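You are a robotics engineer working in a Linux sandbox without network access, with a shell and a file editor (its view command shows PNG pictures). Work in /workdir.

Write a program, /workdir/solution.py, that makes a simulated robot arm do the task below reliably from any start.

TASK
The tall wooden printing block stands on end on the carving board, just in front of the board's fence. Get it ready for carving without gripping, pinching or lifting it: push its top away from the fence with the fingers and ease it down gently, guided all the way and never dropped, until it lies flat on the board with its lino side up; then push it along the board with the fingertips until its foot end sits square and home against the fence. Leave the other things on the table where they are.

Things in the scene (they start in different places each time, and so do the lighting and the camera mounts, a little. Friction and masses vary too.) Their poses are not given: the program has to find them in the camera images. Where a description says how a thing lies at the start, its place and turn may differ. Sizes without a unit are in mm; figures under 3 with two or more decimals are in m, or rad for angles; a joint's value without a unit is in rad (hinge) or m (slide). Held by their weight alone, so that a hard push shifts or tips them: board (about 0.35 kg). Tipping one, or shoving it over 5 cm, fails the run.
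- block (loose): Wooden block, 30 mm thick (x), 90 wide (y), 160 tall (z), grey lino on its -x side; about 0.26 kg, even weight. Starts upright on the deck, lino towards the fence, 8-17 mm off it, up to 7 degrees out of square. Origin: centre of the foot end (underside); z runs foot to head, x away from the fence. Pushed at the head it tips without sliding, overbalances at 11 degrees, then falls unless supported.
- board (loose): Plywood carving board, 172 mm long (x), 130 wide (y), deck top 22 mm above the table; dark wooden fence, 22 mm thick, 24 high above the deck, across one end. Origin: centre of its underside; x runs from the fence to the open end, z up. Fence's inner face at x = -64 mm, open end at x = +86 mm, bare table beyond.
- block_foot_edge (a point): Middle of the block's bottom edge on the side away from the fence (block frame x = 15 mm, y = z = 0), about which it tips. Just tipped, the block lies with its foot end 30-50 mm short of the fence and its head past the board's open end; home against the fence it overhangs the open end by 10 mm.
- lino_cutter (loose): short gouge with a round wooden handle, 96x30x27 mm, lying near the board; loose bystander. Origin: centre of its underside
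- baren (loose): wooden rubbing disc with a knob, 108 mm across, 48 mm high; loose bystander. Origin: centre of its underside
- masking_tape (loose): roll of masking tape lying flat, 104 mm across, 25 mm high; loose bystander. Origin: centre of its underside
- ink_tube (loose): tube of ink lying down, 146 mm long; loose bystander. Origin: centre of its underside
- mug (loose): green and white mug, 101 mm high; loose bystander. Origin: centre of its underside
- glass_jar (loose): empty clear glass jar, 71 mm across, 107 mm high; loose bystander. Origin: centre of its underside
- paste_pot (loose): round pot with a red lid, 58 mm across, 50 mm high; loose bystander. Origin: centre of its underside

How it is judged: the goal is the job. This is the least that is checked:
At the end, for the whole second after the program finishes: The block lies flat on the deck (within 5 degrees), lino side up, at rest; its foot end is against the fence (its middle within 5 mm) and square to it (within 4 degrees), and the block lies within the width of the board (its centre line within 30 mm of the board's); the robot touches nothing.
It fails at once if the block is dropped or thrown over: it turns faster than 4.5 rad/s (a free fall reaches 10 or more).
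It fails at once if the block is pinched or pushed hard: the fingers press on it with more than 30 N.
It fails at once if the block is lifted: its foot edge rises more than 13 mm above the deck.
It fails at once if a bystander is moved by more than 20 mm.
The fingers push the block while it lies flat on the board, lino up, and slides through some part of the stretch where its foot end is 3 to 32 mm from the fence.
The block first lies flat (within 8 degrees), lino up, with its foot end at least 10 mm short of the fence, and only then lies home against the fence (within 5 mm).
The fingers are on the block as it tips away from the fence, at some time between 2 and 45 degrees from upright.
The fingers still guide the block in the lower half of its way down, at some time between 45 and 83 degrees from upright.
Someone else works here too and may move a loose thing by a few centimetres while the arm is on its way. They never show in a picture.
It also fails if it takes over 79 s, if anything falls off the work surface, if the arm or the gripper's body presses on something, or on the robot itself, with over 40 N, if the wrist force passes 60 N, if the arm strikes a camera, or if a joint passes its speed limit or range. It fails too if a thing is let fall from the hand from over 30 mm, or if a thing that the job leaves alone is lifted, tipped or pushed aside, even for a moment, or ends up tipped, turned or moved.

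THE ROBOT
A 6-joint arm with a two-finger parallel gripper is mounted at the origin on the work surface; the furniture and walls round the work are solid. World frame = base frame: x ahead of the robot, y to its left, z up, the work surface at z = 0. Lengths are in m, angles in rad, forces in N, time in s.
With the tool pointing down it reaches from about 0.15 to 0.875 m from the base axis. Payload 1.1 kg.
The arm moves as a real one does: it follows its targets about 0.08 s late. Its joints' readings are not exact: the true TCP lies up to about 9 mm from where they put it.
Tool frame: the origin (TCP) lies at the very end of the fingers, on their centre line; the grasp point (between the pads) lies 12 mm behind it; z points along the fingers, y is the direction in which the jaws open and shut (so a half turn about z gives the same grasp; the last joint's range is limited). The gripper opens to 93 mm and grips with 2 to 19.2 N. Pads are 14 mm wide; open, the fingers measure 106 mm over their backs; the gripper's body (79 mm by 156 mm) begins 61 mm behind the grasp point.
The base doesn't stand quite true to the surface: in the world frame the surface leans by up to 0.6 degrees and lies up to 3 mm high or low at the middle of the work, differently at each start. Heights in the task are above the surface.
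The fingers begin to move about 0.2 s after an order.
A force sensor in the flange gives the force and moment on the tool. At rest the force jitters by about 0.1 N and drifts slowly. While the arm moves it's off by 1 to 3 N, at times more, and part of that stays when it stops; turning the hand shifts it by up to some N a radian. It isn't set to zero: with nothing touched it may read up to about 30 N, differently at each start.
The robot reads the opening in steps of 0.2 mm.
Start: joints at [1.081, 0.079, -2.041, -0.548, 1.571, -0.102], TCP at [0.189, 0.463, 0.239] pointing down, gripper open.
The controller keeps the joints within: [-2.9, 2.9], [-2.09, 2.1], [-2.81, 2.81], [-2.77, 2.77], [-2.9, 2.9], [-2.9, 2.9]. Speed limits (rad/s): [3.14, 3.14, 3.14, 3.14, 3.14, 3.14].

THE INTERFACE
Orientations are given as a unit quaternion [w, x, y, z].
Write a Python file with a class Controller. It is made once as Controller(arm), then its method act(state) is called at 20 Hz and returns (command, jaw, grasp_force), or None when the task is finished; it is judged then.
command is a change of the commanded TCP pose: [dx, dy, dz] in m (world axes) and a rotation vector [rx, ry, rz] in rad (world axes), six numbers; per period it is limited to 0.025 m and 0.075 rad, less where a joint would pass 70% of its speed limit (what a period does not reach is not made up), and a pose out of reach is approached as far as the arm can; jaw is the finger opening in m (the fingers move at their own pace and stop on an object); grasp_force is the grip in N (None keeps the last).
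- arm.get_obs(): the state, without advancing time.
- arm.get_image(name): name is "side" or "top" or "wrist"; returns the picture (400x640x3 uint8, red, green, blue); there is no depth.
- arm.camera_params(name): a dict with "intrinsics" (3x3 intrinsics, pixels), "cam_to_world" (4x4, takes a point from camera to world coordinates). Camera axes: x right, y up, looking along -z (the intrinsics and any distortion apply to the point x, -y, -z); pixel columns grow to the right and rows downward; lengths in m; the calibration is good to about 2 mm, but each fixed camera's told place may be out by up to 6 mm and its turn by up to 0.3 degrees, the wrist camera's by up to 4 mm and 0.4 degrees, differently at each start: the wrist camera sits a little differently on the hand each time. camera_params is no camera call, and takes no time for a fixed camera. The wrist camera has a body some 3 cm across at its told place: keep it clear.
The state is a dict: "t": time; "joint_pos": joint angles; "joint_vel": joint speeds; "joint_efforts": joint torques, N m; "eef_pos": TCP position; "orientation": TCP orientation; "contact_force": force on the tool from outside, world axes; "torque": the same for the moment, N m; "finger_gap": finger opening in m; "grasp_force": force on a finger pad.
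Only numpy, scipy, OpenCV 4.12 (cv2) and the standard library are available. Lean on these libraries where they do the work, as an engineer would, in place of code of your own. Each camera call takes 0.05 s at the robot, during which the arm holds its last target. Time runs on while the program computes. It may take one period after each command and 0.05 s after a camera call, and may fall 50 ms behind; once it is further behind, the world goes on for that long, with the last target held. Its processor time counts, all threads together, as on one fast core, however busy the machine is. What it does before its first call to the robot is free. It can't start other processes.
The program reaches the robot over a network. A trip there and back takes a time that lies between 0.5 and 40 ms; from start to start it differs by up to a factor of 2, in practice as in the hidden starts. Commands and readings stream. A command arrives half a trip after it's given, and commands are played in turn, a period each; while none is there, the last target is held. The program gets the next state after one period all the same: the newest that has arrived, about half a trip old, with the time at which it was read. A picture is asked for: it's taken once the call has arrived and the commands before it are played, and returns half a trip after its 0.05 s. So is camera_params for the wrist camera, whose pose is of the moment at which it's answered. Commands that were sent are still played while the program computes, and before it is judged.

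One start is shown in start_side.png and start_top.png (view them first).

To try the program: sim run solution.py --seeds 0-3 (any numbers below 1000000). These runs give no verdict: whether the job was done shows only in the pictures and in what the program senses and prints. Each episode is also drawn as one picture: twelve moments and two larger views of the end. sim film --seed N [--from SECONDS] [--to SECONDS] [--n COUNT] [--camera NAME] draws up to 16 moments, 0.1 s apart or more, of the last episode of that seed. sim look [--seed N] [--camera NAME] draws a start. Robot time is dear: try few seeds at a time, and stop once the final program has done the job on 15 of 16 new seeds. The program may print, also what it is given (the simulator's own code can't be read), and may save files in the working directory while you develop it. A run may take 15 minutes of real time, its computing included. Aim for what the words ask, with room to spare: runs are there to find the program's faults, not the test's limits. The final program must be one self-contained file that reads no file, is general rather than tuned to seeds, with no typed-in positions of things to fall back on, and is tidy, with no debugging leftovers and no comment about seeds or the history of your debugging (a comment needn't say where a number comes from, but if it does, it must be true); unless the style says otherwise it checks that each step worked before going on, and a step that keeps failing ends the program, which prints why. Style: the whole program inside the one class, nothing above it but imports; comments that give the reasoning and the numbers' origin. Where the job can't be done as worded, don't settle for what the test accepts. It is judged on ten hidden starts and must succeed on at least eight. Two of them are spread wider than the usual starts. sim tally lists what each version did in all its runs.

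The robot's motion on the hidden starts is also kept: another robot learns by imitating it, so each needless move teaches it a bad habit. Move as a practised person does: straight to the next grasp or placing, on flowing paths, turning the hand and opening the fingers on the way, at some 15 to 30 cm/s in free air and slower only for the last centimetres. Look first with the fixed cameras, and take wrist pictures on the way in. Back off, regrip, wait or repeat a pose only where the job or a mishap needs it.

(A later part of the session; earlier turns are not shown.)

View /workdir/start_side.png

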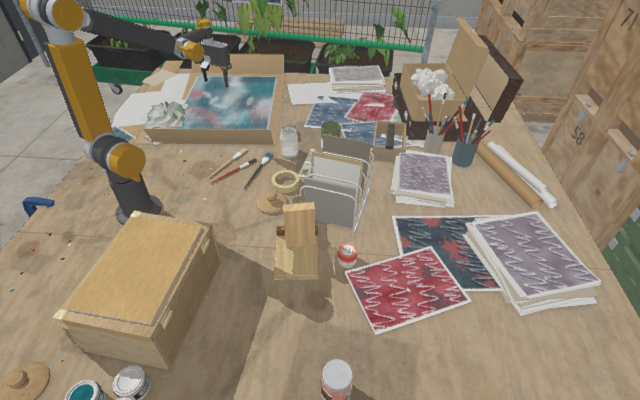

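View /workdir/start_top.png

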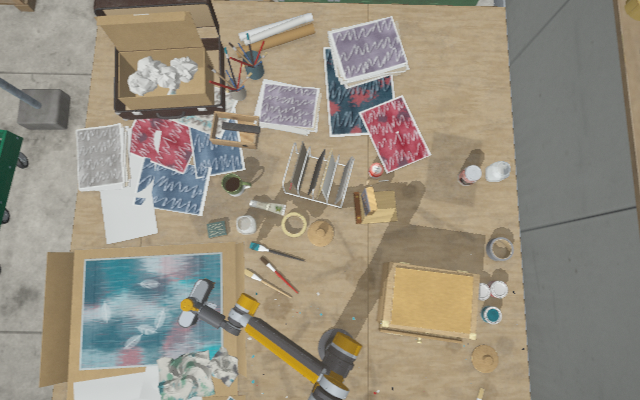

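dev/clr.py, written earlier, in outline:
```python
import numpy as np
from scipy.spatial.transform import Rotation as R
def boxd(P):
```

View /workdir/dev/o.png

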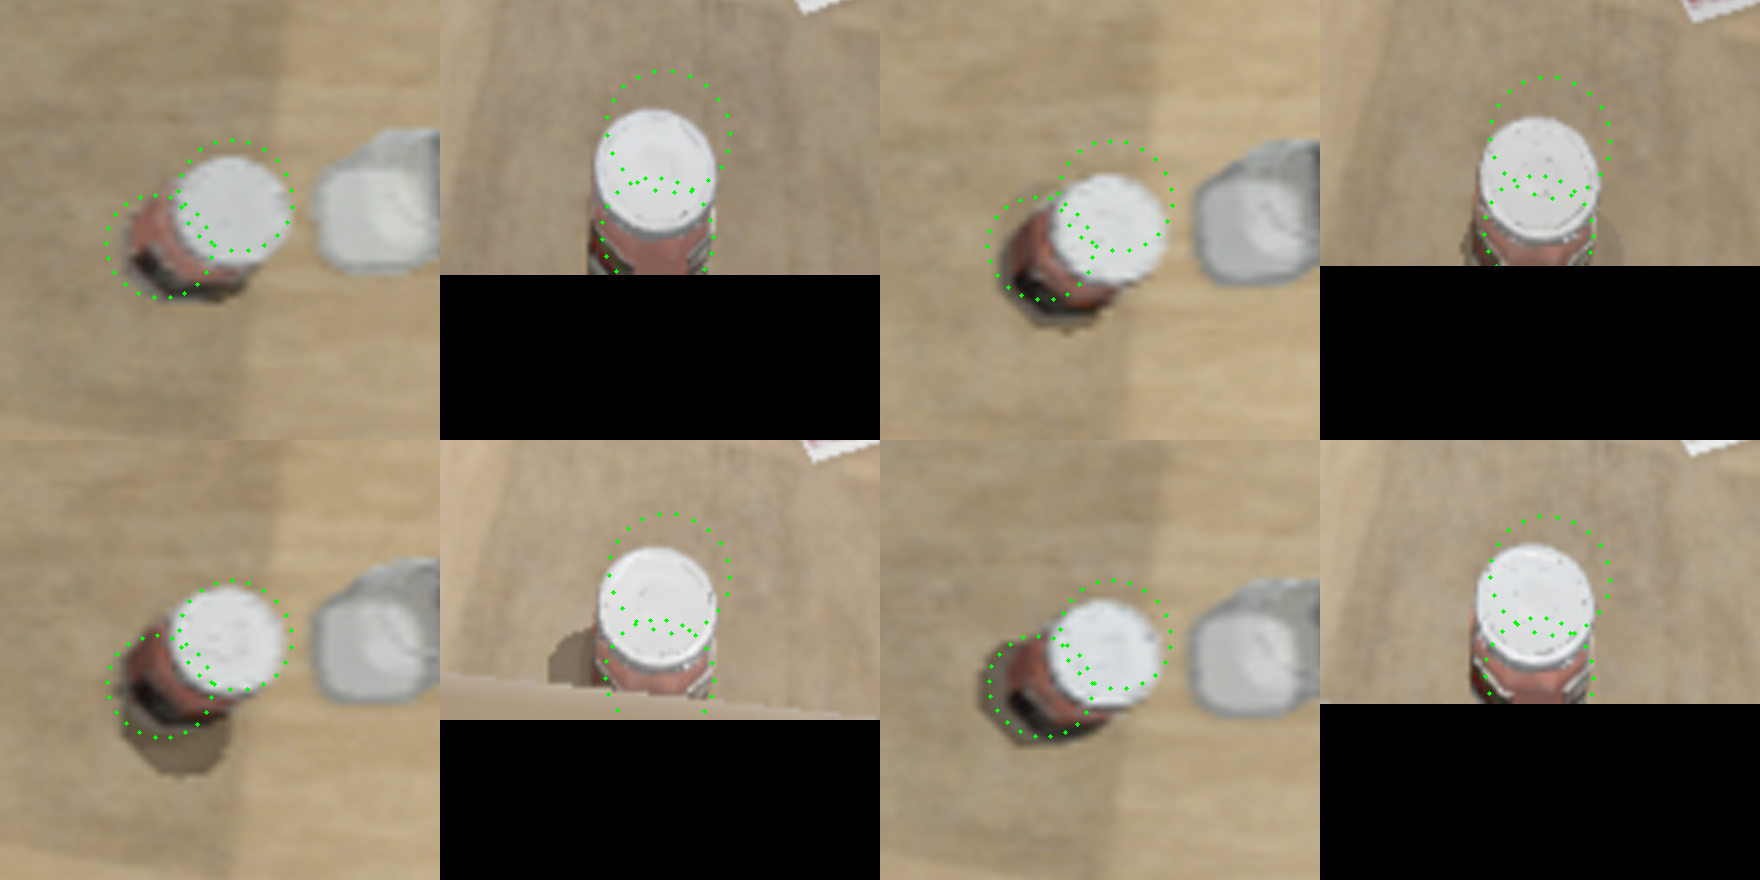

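```bash
cd /workdir/dev; cat > clr2.py <<'E'
from clr import *
def cyl(P):
    q=np.c_[np.hypot(P[:,0]-.698,P[:,1]+.538)-.034,P[:,2]-.113]
    return np.linalg.norm(np.maximum(q,0),axis=1)+np.minimum(q.max(1),0)
B=np.array([[a,b,c] for a in np.linspace(-.04,.04,5) for b in np.linspace(-.078,.078,13) for c in np.linspace(-.073,-.15,7)]+[[.085,-.02,-.14]])
def c2(x,y,yaw,ux,z,th,lean=0):
    M=R.from_rotvec([0,0,yaw])*R.from_rotvec([0,th,0])*R.from_matrix([[0,1,0],[1,0,0],[0,0,-1]])*R.from_rotvec([0,-lean,0])
    return cyl(np.array([x+ux*np.cos(yaw),y+ux*np.sin(yaw),z])+M.apply(B)).min()
if __name__=='__main__':
 np.set_printoptions(precision=3,suppress=True,linewidth=200)
 for th,ux,z,lean in[(42,.105,.036,0),(42,.12,.06,0),(42,.175,.034,0),(35,.103,.033,0),(35,.12,.056,0),(25,.15,.036,0),(15,.115,.046,0),(0,.15,.036,0),(0,.105,.036,0),(42,.105,.036,-20),(42,.175,.036,-20)]:
    c=np.array([c2(r[1],r[2],r[6],ux,z,np.radians(th),np.radians(lean)) for r in D]); o=np.argsort(c)[:9]; print(th,ux,lean,c[o],D[o,0].astype(int))
E
python3 clr2.py; cd ..; sim film --seed 0 --from 9 --to 14 --n 4 --camera side;  sim film --seed 0 --from 9 --to 14 --n 4 --camera top
```

```text
42 0.105 0 [-0.018 -0.014 -0.011 -0.003 -0.002  0.     0.012  0.016  0.016] [142 101 103 186 128 110 177 129 121]
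42 0.12 0 [-0.014 -0.014 -0.009 -0.003 -0.003 -0.003  0.006  0.006  0.007] [101 142 103 110 128 186 129 135 124]
42 0.175 0 [-0.03  -0.028 -0.027 -0.026 -0.025 -0.025 -0.023 -0.021 -0.02 ] [129 135 148 124 103 138 186 142 116]
35 0.103 0 [-0.012 -0.008 -0.001  0.003  0.007  0.008  0.012  0.017  0.021] [101 142 103 128 186 110 177 121 203]
35 0.12 0 [-0.011 -0.01   0.     0.002  0.005  0.006  0.012  0.017  0.02 ] [101 142 103 128 186 110 177 121 129]
25 0.15 0 [-0.02  -0.014 -0.01  -0.007 -0.004 -0.003  0.007  0.007  0.008] [142 101 103 186 128 110 129 135 124]
15 0.115 0 [0.011 0.021 0.021 0.028 0.032 0.033 0.035 0.036 0.041] [101 177 142 203 179 128 121 103 110]
0 0.15 0 [-0.002  0.008  0.014  0.022  0.023  0.023  0.026  0.026  0.029] [101 142 177 128 203 103 179 121 110]
0 0.105 0 [0.038 0.042 0.047 0.052 0.052 0.059 0.063 0.068 0.072] [101 177 203 142 179 121 128 103 110]
42 0.105 -20 [-0.003 -0.002  0.015  0.018  0.024  0.026  0.027  0.032  0.035] [103 110 129 124 101 142 135 138 186]
42 0.175 -20 [-0.031 -0.03  -0.029 -0.026 -0.023 -0.01  -0.01   0.002  0.004] [129 103 110 124 138 135 106 116 186]
picture: /workdir/pics/part_0_0.png
picture: /workdir/pics/part_1_0.png
```

View /workdir/pics/part_0_0.png

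View /workdir/pics/part_1_0.png

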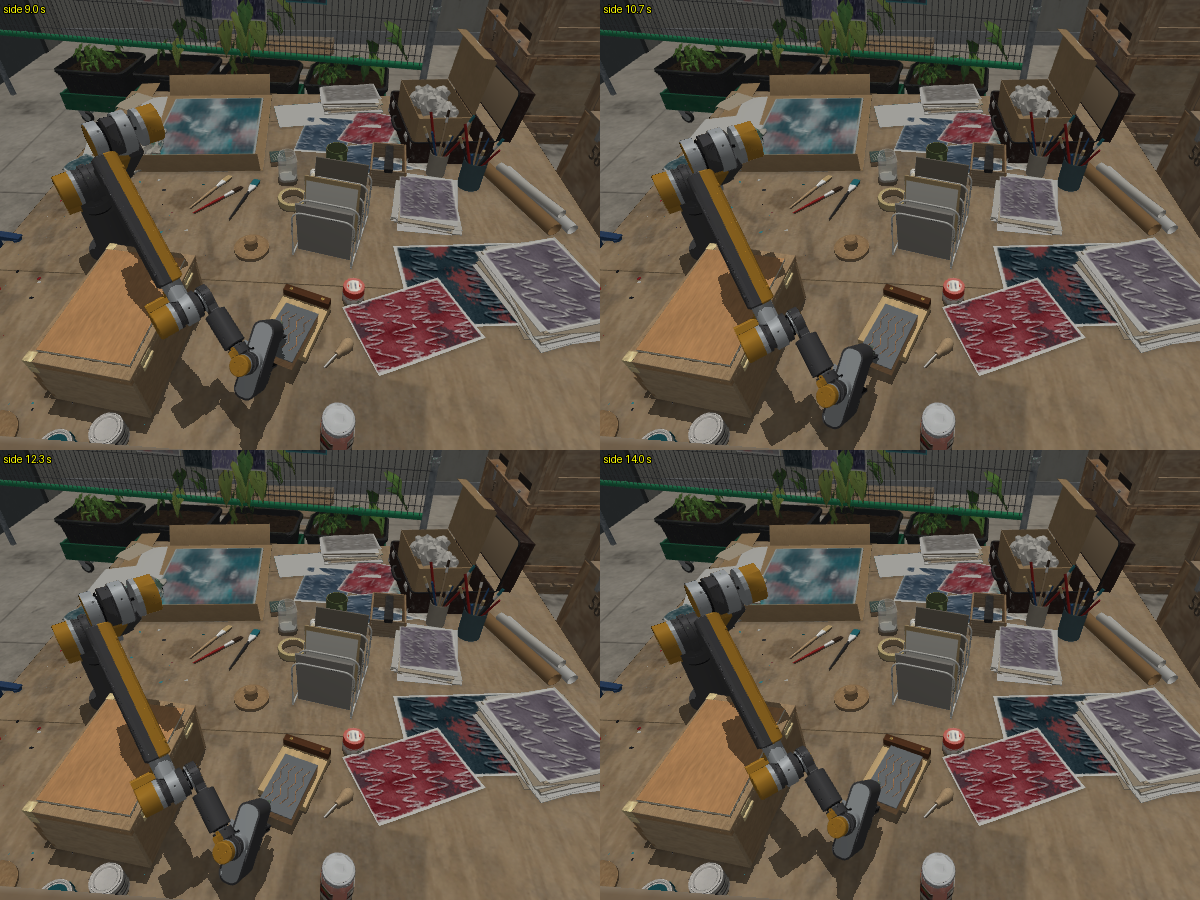

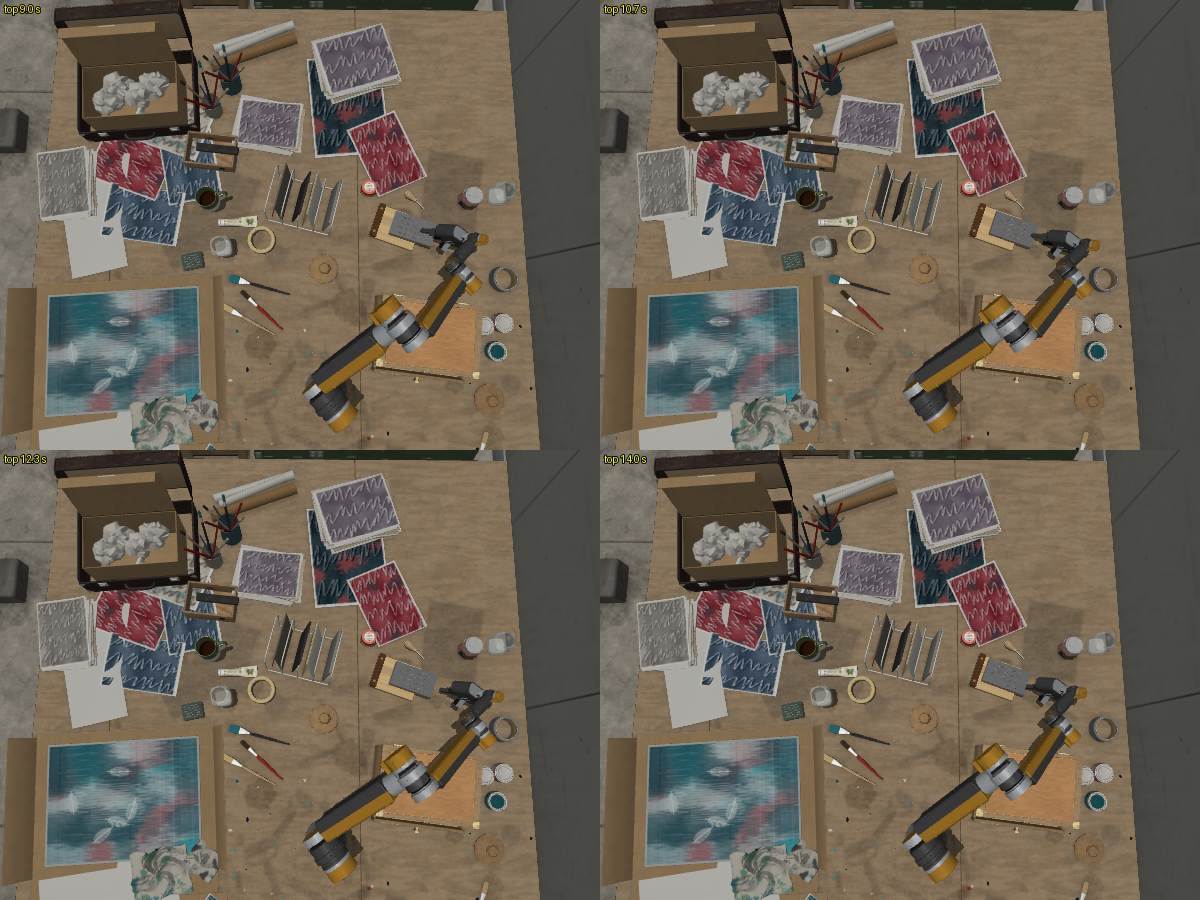

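```bash
cd /workdir; cat > solution.py <<'E'
import itertools

import cv2
import numpy as np
from scipy.interpolate import PchipInterpolator
from scipy.optimize import least_squares
from scipy.spatial.transform import Rotation


class Controller:
    """Lays the printing block down on the carving board and slides it home.

    The open jaws straddle the block's head without closing on it. The hand swings about the
    block's foot edge: the finger on the fence side pushes the block over its balance, and the
    other one (the "support finger") takes its weight and lets it down. That fingertip then comes
    out from under the overhanging head and pushes the head end until the foot meets the fence.

    Board and block are found by fitting the outline of a box model to edges in the pictures.
    Units are m, rad, s and N.
    """

    DT = 0.05

    # Boxes (low corner, high corner) with the task's sizes. The block's frame is on its foot edge.
    DECK = np.array([[-0.086, -0.065, 0.0], [0.086, 0.065, 0.022]])
    FENCE = np.array([[-0.086, -0.065, 0.022], [-0.064, 0.065, 0.046]])
    BLOCK = np.array([[-0.030, -0.045, 0.0], [0.0, 0.045, 0.160]])
    DECK_Z, FENCE_X, LENGTH, THICK = 0.022, -0.064, 0.160, 0.030
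    LINO = 0.003  # thickness of the lino, as it shows in close wrist pictures

    # A "scene" is a vector: the board's pose in the world, then the block's foot edge on the
    # board (U along it, V across it), how far it is out of square and how far it has tipped.
    X, Y, Z, ROLL, PITCH, YAW, U, V, SKEW, TIP = range(10)

    # How far a fit is expected to move each entry (0 holds it). A fixed camera is too far away
    # to tell height or lean; the wrist camera's fit takes up the arm's own errors in them.
    FIXED_SIGMA = np.array([0.01, 0.01, 0, 0, 0, 0.1, 0.005, 0.01, 0.1, 0])
    WRIST_SIGMA = np.array([0.006, 0.006, 0.005, 0.008, 0.008, 0.02, 0.005, 0.005, 0.05, 0])
    GOOD_FIT = 0.55  # share of the outline on an edge

    OPEN = 0.093
    SLACK = 0.007  # play of the block between the pads: no pinch, and under 3 degrees to the catch
    END_TILT = np.radians(36)
    PUSH_TILT = np.radians(24)
    PUSH_Z = DECK_Z + THICK / 2
    JAW_LEAD = 0.15  # the fingers answer about this much later than the arm

    def __init__(self, arm):
        cv2.setNumThreads(1)
        self.arm = arm
        self.points, self.tangents, self.on_block = self.sample_edges()
        self.steps = self.job()

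    def act(self, state):
        self.state = state
        try:
            return next(self.steps, None)
        except RuntimeError as reason:
            print(f"Stopped: {reason}")
            return None

    # ---------------------------------------------------------------- the job

    def job(self):
        self.command = self.tool_pose(self.state)
        self.rest_force = self.state["contact_force"]
        wrist = self.arm.camera_params("wrist")
        self.wrist_intrinsics = wrist["intrinsics"]
        self.wrist_mount = np.linalg.inv(self.command) @ wrist["cam_to_world"]

        self.scene = self.survey()
        self.goal = self.easing = self.aim = self.scene
        yield from self.straddle()
        yield from self.lower()
        yield from self.slide_home()
        yield from self.withdraw()

    def straddle(self):
        """One sweep across the table that curves down until the fingers flank the block's head."""
        start = self.command
        hover = 0.09
        speed, ramp, descent, overlap = 0.29, 0.8, 1.1, 0.45
        length = np.linalg.norm((self.hand_pose(self.cradle(0)) - start)[:2, 3])
        across = max(length / speed, ramp) + ramp
        end = across - overlap + descent
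        travel = PchipInterpolator([0, ramp, across - ramp + 1e-3, across + 1e-3], [0, 1, 1, 0]).antiderivative()
        pictures = [across - 0.7, across - 0.05]
        t = 0.0
        while t < end:
            if pictures and t >= pictures[0]:
                pictures.pop(0)
                self.goal = yield from self.look()
            # If the block has been moved, the hand gets over it again before it goes any lower.
            if t < across - overlap or self.aim_error() < 0.015:
                t += self.DT
            target = self.hand_pose(self.cradle(0))
            target[2, 3] += hover * (1 - self.ease((t - across + overlap) / descent))
            pose = self.blend(start, target, travel(min(t, across)) / travel(across))
            jaw = np.interp(t, [end - 0.65, end - 0.15], [self.OPEN, self.THICK + self.SLACK])
            yield self.step(pose, jaw)
        self.goal = yield from self.look()
        for _ in range(30):
            if self.aim_error() < 0.003 and self.state["finger_gap"] < jaw + 0.003:
                return
            yield self.step(self.hand_pose(self.cradle(0)), jaw)
        raise RuntimeError("the fingers did not settle round the block's head")

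    def lower(self):
        """Swing the head down: slowly over the balance (11 degrees), and slowly onto the deck."""
        times = [-1, 0, 1.2, 2.5, 3.3, 4]
        tip = PchipInterpolator(times, np.radians([0, 0, 17, 76, 90, 90]))
        carried = False
        for t in np.arange(self.DT, times[-2] + self.DT / 2, self.DT):
            carried |= tip(t) > np.radians(25) and self.state["grasp_force"] > 0.05
            if tip(t) > np.radians(65) and not carried:
                raise RuntimeError("the block's weight did not come onto the finger")
            self.finger = self.cradle(tip(t))
            yield self.step(self.hand_pose(self.finger), self.cradle(tip(t + self.JAW_LEAD))[-1])
        self.scene = self.scene.copy()
        self.scene[[self.SKEW, self.TIP]] = 0, np.pi / 2

    def slide_home(self):
        scene = yield from self.look()
        board, block = self.frames(scene)
        x, y, z = self.apply(np.linalg.inv(self.frames(self.aim)[0]) @ block, np.array([-self.THICK / 2, 0, self.LENGTH]))
        low = self.finger[2]
        stroke = scene[self.U] - self.FENCE_X - 0.012
        y1 = y - 0.14 * scene[self.SKEW]
        yield from self.follow([
            (0.55, [x + 0.008, y, low + 0.002, self.END_TILT - 0.03, 0, self.finger[-1]]),
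            (1.0, [x + 0.010, y, z - 0.005, self.PUSH_TILT + 0.03, 0, self.OPEN]),
            (1.45, [x, y, z, self.PUSH_TILT, 0, self.OPEN]),
            (1.45 + stroke / 0.03, [x - stroke, y1, z, self.PUSH_TILT, 0, self.OPEN])], 0.02)
        self.scene = self.scene.copy()
        self.scene[[self.U, self.SKEW]] = self.FENCE_X + 0.012, 0
        for attempt in range(4):
            scene = yield from self.look()
            gap, skew = scene[self.U] - self.FENCE_X, scene[self.SKEW]
            if attempt and gap < 0.002 and abs(skew) < np.radians(2):
                return
            stroke = max(gap, 0) + 0.002
            steer = np.clip(-0.14 * skew, -0.4 * stroke, 0.4 * stroke)
            yield from self.follow([(0.3 + stroke / 0.02, self.finger + [-stroke, steer, 0, 0, 0, 0])], 0, 0.02 * (attempt == 0))
            self.scene = self.scene.copy()
            self.scene[[self.U, self.SKEW]] = self.FENCE_X, 0
        raise RuntimeError("the block would not go home")

    def withdraw(self):
        yield from self.follow([(0.3, self.finger + [0.008, 0, 0.002, 0, 0, 0]),
                                (0.9, self.finger + [0.015, 0, 0.05, -0.15, 0, 0])])

    # ---------------------------------------------------------------- motion

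    def cradle(self, tip):
        share = tip / (np.pi / 2)
        tilt = self.END_TILT * (1 - (1 - share) ** (np.pi / 2 / self.END_TILT))
        depth = 0.022 - 0.010 * share
        gap = self.THICK / np.cos(tip - tilt) + depth * np.tan(tip - tilt) + self.SLACK * (1 + 2 * share**2)
        skew = self.aim[self.SKEW] * (1 - self.ease((share - 0.4) / 0.55))
        foot = self.pose([self.aim[self.U], self.aim[self.V], self.DECK_Z], [0, 0, skew])
        head = self.LENGTH * np.array([np.sin(tip), 0, np.cos(tip)])
        pad = self.pose(head, [0, tilt, 0])
        point = self.apply(foot @ pad, np.array([self.SLACK / 2 * max(0, 1 - 3 * share), 0, -depth]))
        return np.array([*point, tilt, skew, gap])

    def hand_pose(self, finger):
        *point, tilt, skew, gap = finger
        tool = np.array([[0, 1, 0, -gap / 2], [1, 0, 0, 0], [0, 0, -1, 0], [0, 0, 0, 1]])
        return self.frames(self.aim)[0] @ self.pose(point, [0, 0, skew]) @ self.pose(0, [0, tilt, 0]) @ tool

    def follow(self, keys, speed_out=0.0, speed_in=0.0):
        times, rows = map(list, zip(*keys))
        forward = np.array([-1.0, 0, 0, 0, 0, 0])
        path = PchipInterpolator([-1, 0] + times + [times[-1] + 1],
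                                 [self.finger - speed_in * forward, self.finger] + rows + [rows[-1] + speed_out * forward])
        count = round(times[-1] / self.DT)
        for t in np.linspace(0, times[-1], count + 1)[1:]:
            self.finger = path(t)
            yield self.step(self.hand_pose(self.finger), path(t + self.JAW_LEAD)[-1])

    def step(self, pose, jaw):
        self.easing = self.easing + 0.4 * (self.goal - self.easing)
        self.aim = self.aim + 0.4 * (self.easing - self.aim)
        shift = pose[:3, 3] - self.command[:3, 3]
        turn = Rotation.from_matrix(pose[:3, :3] @ self.command[:3, :3].T).as_rotvec()
        self.command, self.jaw = pose, jaw
        return np.r_[shift, turn], float(jaw), 10.0

    def aim_error(self):
        return np.linalg.norm((self.frames(self.goal)[1] - self.frames(self.aim)[1])[:2] @ [0, 0, self.LENGTH, 1])

    # ---------------------------------------------------------------- looking

    def survey(self):
        for _ in range(3):
            top, side = (self.make_view(self.arm.get_image(name), **self.arm.camera_params(name)) for name in ("top", "side"))
            for scene in self.fence_candidates(top):
                scene, support = self.fit(scene, top, self.FIXED_SIGMA, (3, 2, 1.5))
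                if support[0] < self.GOOD_FIT:
                    continue
                shifted = self.search(scene, side, self.X, 0.021, [0])
                _, second = self.fit(shifted, side, self.FIXED_SIGMA, (3, 1.5))
                if min(support + second) / 2 > self.GOOD_FIT:
                    return scene
        raise RuntimeError("no board with an upright block shows in the fixed cameras")

    def fence_candidates(self, view):
        cell = 0.004
        x, y = np.meshgrid(np.arange(0.1, 0.9, cell), np.arange(-0.8, 0.8, cell))
        pixels = self.project(view, np.dstack([x, y, np.full_like(x, self.FENCE[1, 2])]))
        plan = self.sample(view["log"], pixels)
        red, green, blue = cv2.split(plan - np.median(plan, axis=(0, 1)))
        brown = np.clip(np.minimum(red - green, -green / 2) / 0.2, 0, 1) * (green - blue > -0.12)
        a, b = np.meshgrid(*[np.arange(-20, 21) * cell] * 2)
        yaws = np.radians(np.arange(-180, 0, 6))
        scores = []
        for yaw in yaws:
            outside = np.maximum(abs(a * np.cos(yaw) + b * np.sin(yaw)) - 0.011, abs(b * np.cos(yaw) - a * np.sin(yaw)) - 0.065)
            bar, rim = outside < 0, (outside >= 0) & (outside < 0.013)
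            scores.append(cv2.filter2D(brown, -1, (bar / bar.sum() - rim / rim.sum()).astype(np.float32)))
        best, best_yaw = np.max(scores, axis=0), yaws[np.argmax(scores, axis=0)]
        for _ in range(6):
            peak = np.unravel_index(best.argmax(), best.shape)
            best[np.hypot(x - x[peak], y - y[peak]) < 0.03] = -1
            for yaw in (best_yaw[peak], best_yaw[peak] + np.pi):
                yield np.array([x[peak] + 0.075 * np.cos(yaw), y[peak] + 0.075 * np.sin(yaw), 0, 0, 0, yaw, -0.0215, 0, 0, 0])

    def look(self):
        for _ in range(3):
            view = self.wrist_view()
            scene = self.search(self.scene, view, self.X, 0.018, [0]) if self.scene[self.Z] == 0 else self.scene
            scene, support = self.fit(scene, view, self.WRIST_SIGMA, (6, 3, 1.5))
            if min(support) < self.GOOD_FIT:
                scene = self.search(self.scene, view, self.X, 0.06, np.radians(np.arange(-15, 16, 5)))
                scene, support = self.fit(scene, view, self.WRIST_SIGMA, (8, 4, 2, 1.5))
            if min(support) >= self.GOOD_FIT:
                self.scene = scene
                return scene
            yield self.step(self.command, self.jaw)
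        raise RuntimeError("the wrist camera does not see the block where it should be")

    def wrist_view(self):
        before = self.arm.get_obs()
        image = self.arm.get_image("wrist")
        after = self.arm.get_obs()
        tool = self.blend(self.tool_pose(after), self.tool_pose(before), self.DT / max(after["t"] - before["t"], self.DT))
        half = after["finger_gap"] / 2
        hand = [[[-0.011, half - 0.005, -0.075], [0.011, half + 0.014, 0.005]],
                [[-0.011, -half - 0.014, -0.075], [0.011, -half + 0.005, 0.005]],
                [[-0.04, -0.1, -0.14], [0.02, 0.1, -0.071]]]
        return self.make_view(image, self.wrist_intrinsics, tool @ self.wrist_mount, [(tool, np.array(box)) for box in hand])

    # ---------------------------------------------------------------- outline fitting

    def sample_edges(self):
        lino = self.BLOCK - [[0, 0, 0], [self.THICK - self.LINO, 0, 0]]
        rows = []
        for box in (self.DECK, self.FENCE, self.BLOCK, lino):
            size = box[1] - box[0]
            for axis, i, j in itertools.product(range(3), (0, 1), (0, 1)):
                count = max(3, round(size[axis] / 0.012))
                for along in (np.arange(count) + 0.5) / count:
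                    share = np.roll([along, i, j], axis)
                    if box is not lino or share[0] == 1:
                        rows.append((box[0] + share * size, np.eye(3)[axis], box is lino or box is self.BLOCK))
        return map(np.array, zip(*rows))

    def make_view(self, image, intrinsics, cam_to_world, hand=()):
        projection = intrinsics @ np.diag([1.0, -1, -1]) @ np.linalg.inv(cam_to_world)[:3]
        return {"log": cv2.log(image.astype(np.float32) + 12), "projection": projection, "eye": cam_to_world[:3, 3], "hand": list(hand)}

    def outline(self, scene, view):
        board, block = self.frames(scene)
        world = self.place(scene, self.points, self.on_block)
        pixels = self.project(view, world)
        seen = np.all((pixels > 6) & (pixels < np.array(view["log"].shape[1::-1]) - 7), axis=1)
        for frame, box in [(board, self.DECK), (board, self.FENCE), (block, self.BLOCK)] + view["hand"]:
            to_box = np.linalg.inv(frame)
            eye = self.apply(to_box, view["eye"])
            cuts = (box + [[2e-4], [-2e-4]] - eye)[:, None] / (self.apply(to_box, world) - eye + 1e-12)
            enter, leave = cuts.min(axis=0).max(axis=1), cuts.max(axis=0).min(axis=1)
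            seen &= ~((enter < leave) & (enter < 1) & (leave > 0))
        along = self.project(view, self.place(scene, self.points + 1e-3 * self.tangents, self.on_block)) - pixels
        normals = along[:, ::-1] * [-1, 1] / np.linalg.norm(along, axis=1, keepdims=True)
        return self.points[seen], self.on_block[seen], pixels[seen], normals[seen]

    def search(self, scene, view, first, span, turns):
        steps = np.arange(-span, span + 1e-4, 0.003)
        shifts = np.array(list(itertools.product(steps, steps)))
        unit = np.eye(len(scene))
        blurred = cv2.GaussianBlur(view["log"], (0, 0), 1.2)
        best_score, best = -1, scene
        for turn in turns:
            turned = scene + turn * unit[self.YAW if first == self.X else self.SKEW]
            points, on_block, _, normals = self.outline(turned, view)
            if len(points) < 20:
                continue
            world = self.place(turned, points, on_block)
            moves = [self.place(turned + unit[k], points, on_block) - world for k in (first, first + 1)]
            pixels = self.project(view, world + np.tensordot(shifts, moves, 1))
            contrast = self.contrast(self.sample(blurred, pixels + 2 * normals) - self.sample(blurred, pixels - 2 * normals))
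            score = np.sqrt(np.minimum(contrast, 0.5)).mean(axis=1)
            if score.max() > best_score:
                best_score, best = score.max(), turned + shifts[score.argmax()] @ unit[first:first + 2]
        return best

    def find_edges(self, view, pixels, normals, reach):
        offsets = np.arange(-reach - 1, reach + 1.1, 0.5)
        line = pixels[:, None] + offsets[:, None] * normals[:, None]
        sideways = (normals[:, ::-1] * [-1, 1])[:, None]
        profile = np.mean([self.sample(view["log"], line + k * sideways) for k in (-1.5, 0, 1.5)], axis=0)
        contrast = self.contrast(profile[:, 3:] - profile[:, :-3])
        offsets = (offsets[3:] + offsets[:-3])[1:-1] / 2
        left, middle, right = contrast[:, :-2], contrast[:, 1:-1], contrast[:, 2:]
        peaks = (middle >= left) & (middle > right)
        merit = peaks * np.sqrt(middle) * np.exp(-(offsets / reach) ** 2)
        pick = np.arange(len(pixels)), merit.argmax(axis=1)
        vertex = 0.25 * (left - right)[pick] / np.minimum((left - 2 * middle + right)[pick], -1e-6)
        found = pixels + normals * (offsets[pick[1]] + np.clip(vertex, -0.25, 0.25))[:, None]
        return found, np.clip((middle[pick] - 0.03) / 0.12, 0, 1) * peaks[pick]

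    def fit(self, prior, view, sigma, reaches):
        basis = np.diag(sigma)[sigma > 0]
        change = np.zeros(len(basis))
        for reach in reaches:
            points, on_block, pixels, normals = self.outline(prior + change @ basis, view)
            if len(points) < 20:
                return prior, np.zeros(2)
            found, weights = self.find_edges(view, pixels, normals, reach)

            def misses(change):
                return np.sum((self.project(view, self.place(prior + change @ basis, points, on_block)) - found) * normals, axis=1)

            def residuals(change):
                miss = misses(change) / max(0.5, reach / 4)
                return np.r_[np.sign(miss) * np.sqrt(weights * np.log1p(miss**2)), change]

            change = least_squares(residuals, change, max_nfev=5).x
        on_edge = (abs(misses(change)) < 1) & (weights > 0.2)
        return prior + change @ basis, np.array([on_edge[part].sum() / max(part.sum(), 10) for part in (~on_block, on_block)])

    @staticmethod
    def contrast(step):
        grey = step.mean(axis=-1)
        return np.sqrt(grey**2 + 4 * np.sum((step - grey[..., None]) ** 2, axis=-1))

    @staticmethod
    def sample(image, pixels):
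        return cv2.remap(image, pixels.astype(np.float32), None, cv2.INTER_LINEAR, borderMode=cv2.BORDER_REPLICATE)

    # ---------------------------------------------------------------- geometry

    def frames(self, scene):
        board = self.pose(scene[:3], [scene[self.ROLL], scene[self.PITCH], 0]) @ self.pose(0, [0, 0, scene[self.YAW]])
        foot = self.pose([scene[self.U], scene[self.V], self.DECK_Z], [0, 0, scene[self.SKEW]])
        return board, board @ foot @ self.pose(0, [0, scene[self.TIP], 0])

    def place(self, scene, points, on_block):
        board, block = self.frames(scene)
        return np.where(on_block[:, None], self.apply(block, points), self.apply(board, points))

    def project(self, view, points):
        rays = self.apply(view["projection"], points)
        return rays[..., :2] / rays[..., 2:]

    def tool_pose(self, state):
        return self.pose(state["eef_pos"], Rotation.from_quat(state["orientation"], scalar_first=True).as_rotvec())

    def blend(self, start, end, share):
        turn = Rotation.from_matrix(start[:3, :3].T @ end[:3, :3]).as_rotvec()
        pose = start @ self.pose(0, share * turn)
        pose[:3, 3] += share * (end - start)[:3, 3]
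        return pose

    @staticmethod
    def pose(position, rotation_vector):
        pose = np.eye(4)
        pose[:3, :3], pose[:3, 3] = cv2.Rodrigues(np.array(rotation_vector, float))[0], position
        return pose

    @staticmethod
    def apply(pose, points):
        return points @ pose[:3, :3].T + pose[:3, 3]

    @staticmethod
    def ease(share):
        return 0.5 - 0.5 * np.cos(np.pi * np.clip(share, 0, 1))
E
cat > dev/logger.py <<'E'

import pickle, time
Base = Controller
class Controller(Base):
    def __init__(s, arm):
        super().__init__(arm); s.log=[]; s.pics=[]; s.extra=None
        np.set_printoptions(precision=4,suppress=True,linewidth=200)
    def make_view(s, image, intrinsics, cam_to_world, hand=()):
        s.pics.append(dict(im=image,K=intrinsics,T=cam_to_world,hand=hand,t=s.state['t'],prior=getattr(s,'scene',np.zeros(10)).copy(),fits=[]))
        return super().make_view(image,intrinsics,cam_to_world,hand)
    def fit(s,*a):
        r=super().fit(*a); s.pics[-1]['fits'].append(r)
        if len(s.pics[-1]['hand']): print('%.2f'%s.state['t'],r[0],r[1].round(2))
        return r
    def act(s, st):
        r=super().act(st)
        s.log.append((st,s.command.copy(),getattr(s,'jaw',0),getattr(s,'finger',np.zeros(6)).copy()))
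        if r is None:
            if hasattr(s,'scene'):
                v=s.wrist_view(); s.fit(s.scene,v,s.WRIST_SIGMA,(4,2,1.5))
                s.make_view(s.arm.get_image('top'),**s.arm.camera_params('top'))
            pickle.dump((s.log,s.pics),open('/workdir/dev/data/new_%d.pkl'%int(time.time()*1000),'wb'))
        return r
E
cat > dev/go.sh <<'E'
#!/bin/bash
# usage: go.sh tag seed...
cd /workdir; tag=$1; shift; cat solution.py dev/logger.py $EXTRA > dev/run.py
for s in "$@"; do sim run dev/run.py --seeds $s | grep -v '^1 run\|printed:'; mv dev/data/new_*.pkl dev/data/${tag}_$s.pkl; done
E
chmod +x dev/go.sh; dev/go.sh a 1 4 142
```

```text
seed 1: ran (13.32 s, 0.1 s of it while the program computed)
  peaks (forces smoothed over 0.04 s; joint_speed as a share of its limit): {'wrist_N': 2.8, 'joint_speed': 0.21}
    2.50 [ 0.5134 -0.1061 -0.0104  0.0012  0.0257 -1.2487 -0.0233 -0.002  -0.0237  0.    ] [0.89 1.  ]
    3.22 [ 0.512  -0.1039 -0.0102  0.001   0.0274 -1.2514 -0.0229 -0.0027 -0.0188  0.    ] [0.97 0.94]
    3.99 [ 0.5125 -0.1042 -0.0084  0.0018  0.0267 -1.2509 -0.0232 -0.0025 -0.0203  0.    ] [0.99 0.95]
    7.41 [ 0.5119 -0.1009 -0.0057  0.0071  0.034  -1.2513 -0.0219 -0.0026 -0.0138  1.5708] [0.86 0.67]
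    9.93 [ 0.5123 -0.1025 -0.0062  0.0094  0.0307 -1.2516 -0.0542 -0.002  -0.0041  1.5708] [0.84 0.84]
    10.90 [ 0.5114 -0.1004 -0.0047  0.0109  0.0361 -1.2554 -0.0649 -0.0015 -0.0002  1.5708] [0.83 0.97]
    11.87 [ 0.5111 -0.1006 -0.0053  0.0155  0.0374 -1.2559 -0.0656 -0.0014 -0.0002  1.5708] [0.81 1.  ]
seed 1 drawn, picture: /workdir/pics/film_16_1.png
seed 4: ran (13.85 s, 0.28 s of it while the program computed)
  peaks (forces smoothed over 0.04 s; joint_speed as a share of its limit): {'wrist_N': 3.39, 'joint_speed': 0.21}
    3.13 [ 0.6252 -0.2333 -0.0128  0.0013  0.0175 -1.8528 -0.0202 -0.0036 -0.0764  0.    ] [0.98 0.98]
    3.85 [ 0.6235 -0.2325 -0.012   0.0046  0.0211 -1.8562 -0.0204 -0.0042 -0.075   0.    ] [1.   0.95]
    4.62 [ 0.6237 -0.2328 -0.0112  0.0057  0.0228 -1.8575 -0.0205 -0.0043 -0.0735  0.    ] [0.97 0.99]
    8.03 [ 0.6223 -0.2371 -0.0083  0.0085  0.0239 -1.856  -0.0248 -0.0049 -0.0007  1.5708] [0.68 0.36]
    8.03 [ 0.6262 -0.2242 -0.0101  0.0153  0.0121 -1.8559 -0.0239 -0.0042 -0.0231  1.5708] [0.86 0.75]
    10.63 [ 0.6245 -0.2297 -0.0078  0.0185  0.0255 -1.8553 -0.0575 -0.0044  0.001   1.5708] [0.76 0.97]
    11.44 [ 0.6252 -0.2285 -0.0079  0.0228  0.0191 -1.8572 -0.0661 -0.0043 -0.0007  1.5708] [0.8 1. ]
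    12.41 [ 0.6248 -0.2282 -0.0082  0.0205  0.0236 -1.8575 -0.0656 -0.0041  0.0004  1.5708] [0.84 0.99]
seed 4 drawn, picture: /workdir/pics/film_17_4.png
seed 142: ran (14.32 s, 0.11 s of it while the program computed)
  peaks (forces smoothed over 0.04 s; joint_speed as a share of its limit): {'wrist_N': 3.18, 'joint_speed': 0.23}
    3.21 [ 0.5542 -0.3088 -0.0157  0.015   0.0194 -1.2455 -0.019   0.0071 -0.0557  0.    ] [0.9 1. ]
    3.92 [ 0.5529 -0.3073 -0.0147  0.0158  0.0204 -1.245  -0.0191  0.0068 -0.0553  0.    ] [0.94 0.89]
    4.69 [ 0.553  -0.3078 -0.0142  0.0174  0.0204 -1.2447 -0.0193  0.0071 -0.0571  0.    ] [0.95 0.88]
    8.12 [ 0.5554 -0.3094 -0.0102  0.0198  0.0106 -1.2423 -0.0221  0.0071 -0.0232  1.5708] [0.75 0.71]
    10.63 [ 0.5548 -0.3084 -0.0107  0.0166  0.0133 -1.2416 -0.0481  0.0075 -0.0042  1.5708] [0.78 0.82]
    11.90 [ 0.5541 -0.3074 -0.0108  0.0244  0.0171 -1.2477 -0.066   0.0083 -0.0014  1.5708] [0.73 1.  ]
    12.87 [ 0.5537 -0.3067 -0.0113  0.0309  0.0184 -1.2463 -0.066   0.0084 -0.0033  1.5708] [0.78 0.99]
seed 142 drawn, picture: /workdir/pics/film_18_142.png
```

View /workdir/pics/film_18_142.png

```bash
cd /workdir/dev; cat > lib.py <<'E'
import pickle,sys,cv2,numpy as np,glob
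sys.path.insert(0,'/workdir')
from solution import Controller
np.set_printoptions(precision=4,suppress=True,linewidth=220)
C=Controller(None)
def load(n): return pickle.load(open(f'/workdir/dev/data/{n}.pkl','rb'))
def view(p): return C.make_view(p['im'],p['K'],p['T'],p['hand'])
def draw(p,s,v=None,k=2.5,size=300):
    v=v or view(p); im=cv2.resize((255*(p['im'][...,::-1]/255)**.75).astype('u1'),None,fx=k,fy=k,interpolation=cv2.INTER_CUBIC)
    _,on,px,_=C.outline(s,v)
    for q,o in zip(px,on): cv2.circle(im,tuple(np.round(((q+.5)*k-.5)*16).astype(int)),20,(0,255,0) if o else (0,0,255),-1,cv2.LINE_AA,4)
    c=((px.min(0)+px.max(0))/2*k).astype(int)+size; im=cv2.copyMakeBorder(im,size,size,size,size,0)
    return im[c[1]-size:c[1]+size,c[0]-size:c[0]+size]
def sheet(ims,n,f='/workdir/dev/o.png'):
    while len(ims)%n: ims.append(0*ims[0])
    cv2.imwrite(f,np.vstack([np.hstack(ims[k:k+n]) for k in range(0,len(ims),n)]))
E
cat > show.py <<'E'
from lib import *
ims=[]
for n in sys.argv[1:]:
    log,pics=load(n); w=[p for p in pics if len(p['hand'])]
    ims+=[draw(p,p['fits'][-1][0]) for p in w[3:6]]
    print(n,'pad',' '.join('%.2f'%l[0]['grasp_force'] for l in log if l[3].any()))
sheet(ims,3)
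E
python3 show.py a_1 a_4 a_142
```

View /workdir/dev/o.png

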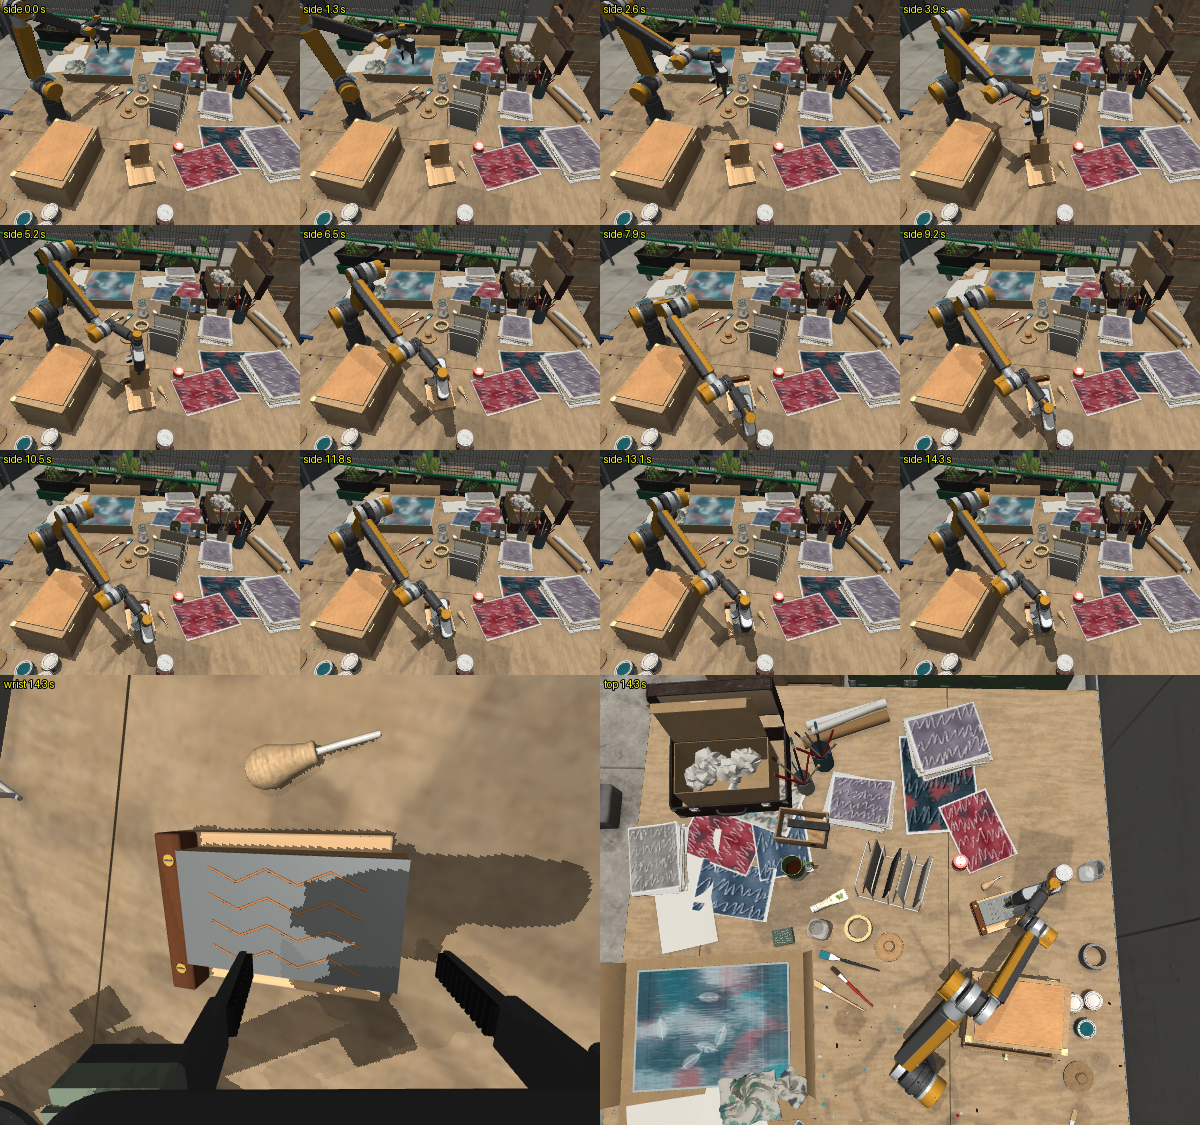

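```text
a_1 pad 0.00 0.00 0.00 0.00 0.00 0.00 0.00 0.00 0.00 0.00 0.10 0.08 0.09 0.08 0.07 0.07 0.06 0.05 0.04 0.03 0.02 0.01 0.00 0.00 0.00 0.00 0.00 0.03 0.08 0.09 0.11 0.12 0.14 0.16 0.18 0.20 0.20 0.21 0.23 0.24 0.26 0.27 0.28 0.30 0.31 0.32 0.33 0.34 0.36 0.34 0.34 0.35 0.35 0.36 0.36 0.36 0.37 0.37 0.38 0.39 0.39 0.38 0.39 0.38 0.41 0.00 0.00 0.00 0.00 0.00 0.00 0.00 0.00 0.00 0.00 0.00 0.00 0.00 0.00 0.00 0.00 0.00 0.00 0.00 0.00 0.00 0.00 0.00 0.00 0.00 0.00 0.00 0.00 0.00 0.00 0.50 0.39 0.40 0.42 0.43 0.43 0.42 0.41 0.40 0.40 0.39 0.38 0.37 0.38 0.37 0.37 0.37 0.37 0.37 0.37 0.38 0.37 0.39 0.42 0.43 0.42 0.42 0.42 0.42 0.42 0.42 1.20 1.18 1.30 1.30 1.31 1.33 1.33 1.32 1.33 1.32 1.31 0.14 0.00 0.00 0.00 0.00 0.00 0.00 0.00 0.00 0.00 0.00 0.00 0.00 0.00 0.00
a_4 pad 0.00 0.00 0.00 0.00 0.00 0.00 0.00 0.00 0.09 0.11 0.10 0.09 0.09 0.08 0.07 0.06 0.05 0.04 0.03 0.02 0.01 0.01 0.00 0.00 0.00 0.00 0.06 0.10 0.12 0.14 0.17 0.19 0.22 0.24 0.27 0.31 0.34 0.36 0.34 0.36 0.38 0.40 0.42 0.43 0.45 0.46 0.47 0.49 0.50 0.50 0.51 0.51 0.52 0.52 0.53 0.53 0.54 0.54 0.55 0.56 0.56 0.00 0.00 0.00 0.00 0.00 0.00 0.00 0.00 0.00 0.00 0.00 0.00 0.00 0.00 0.00 0.00 0.00 0.00 0.00 0.00 0.00 0.00 0.00 0.00 0.00 0.18 0.31 0.37 0.48 0.60 0.60 0.59 0.59 0.58 0.58 0.57 0.56 0.59 0.62 0.64 0.61 0.62 0.61 0.61 0.61 0.60 0.60 0.60 0.59 0.59 0.59 0.59 0.59 0.58 0.55 0.57 0.59 0.58 0.57 0.57 0.56 0.60 1.70 1.54 1.56 1.54 1.54 1.53 1.53 1.53 1.53 1.49 0.58 0.00 0.00 0.00 0.00 0.00 0.00 0.00 0.00 0.00 0.00 0.00 0.00 0.00 0.00
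a_142 pad 0.00 0.00 0.00 0.00 0.00 0.00 0.00 0.00 0.15 0.14 0.13 0.12 0.11 0.10 0.09 0.08 0.06 0.05 0.04 0.03 0.01 0.00 0.00 0.00 0.00 0.44 0.12 0.14 0.16 0.19 0.22 0.23 0.26 0.29 0.33 0.36 0.39 0.42 0.45 0.48 0.51 0.54 0.56 0.59 0.61 0.63 0.64 0.66 0.68 0.69 0.70 0.71 0.69 0.70 0.72 0.73 0.73 0.75 0.76 0.76 0.77 0.83 0.06 0.00 0.00 0.00 0.00 0.00 0.00 0.00 0.00 0.00 0.00 0.00 0.00 0.00 0.00 0.00 0.00 0.00 0.00 0.00 0.00 0.00 0.00 0.00 0.00 0.00 0.00 0.00 0.00 0.00 0.00 0.00 0.00 0.00 0.00 0.00 1.07 0.75 0.83 0.80 0.80 0.80 0.79 0.78 0.78 0.77 0.76 0.76 0.75 0.74 0.73 0.72 0.72 0.71 0.63 0.70 0.75 0.73 0.71 0.70 0.69 0.68 0.68 0.67 0.66 0.65 0.66 0.66 0.65 0.66 0.64 0.64 1.30 1.32 1.28 1.27 1.29 1.34 1.34 1.34 0.92 0.00 0.00 0.00 0.00 0.00 0.00 0.00 0.00 0.00 0.00 0.00 0.00 0.00 0.00 0.00
```

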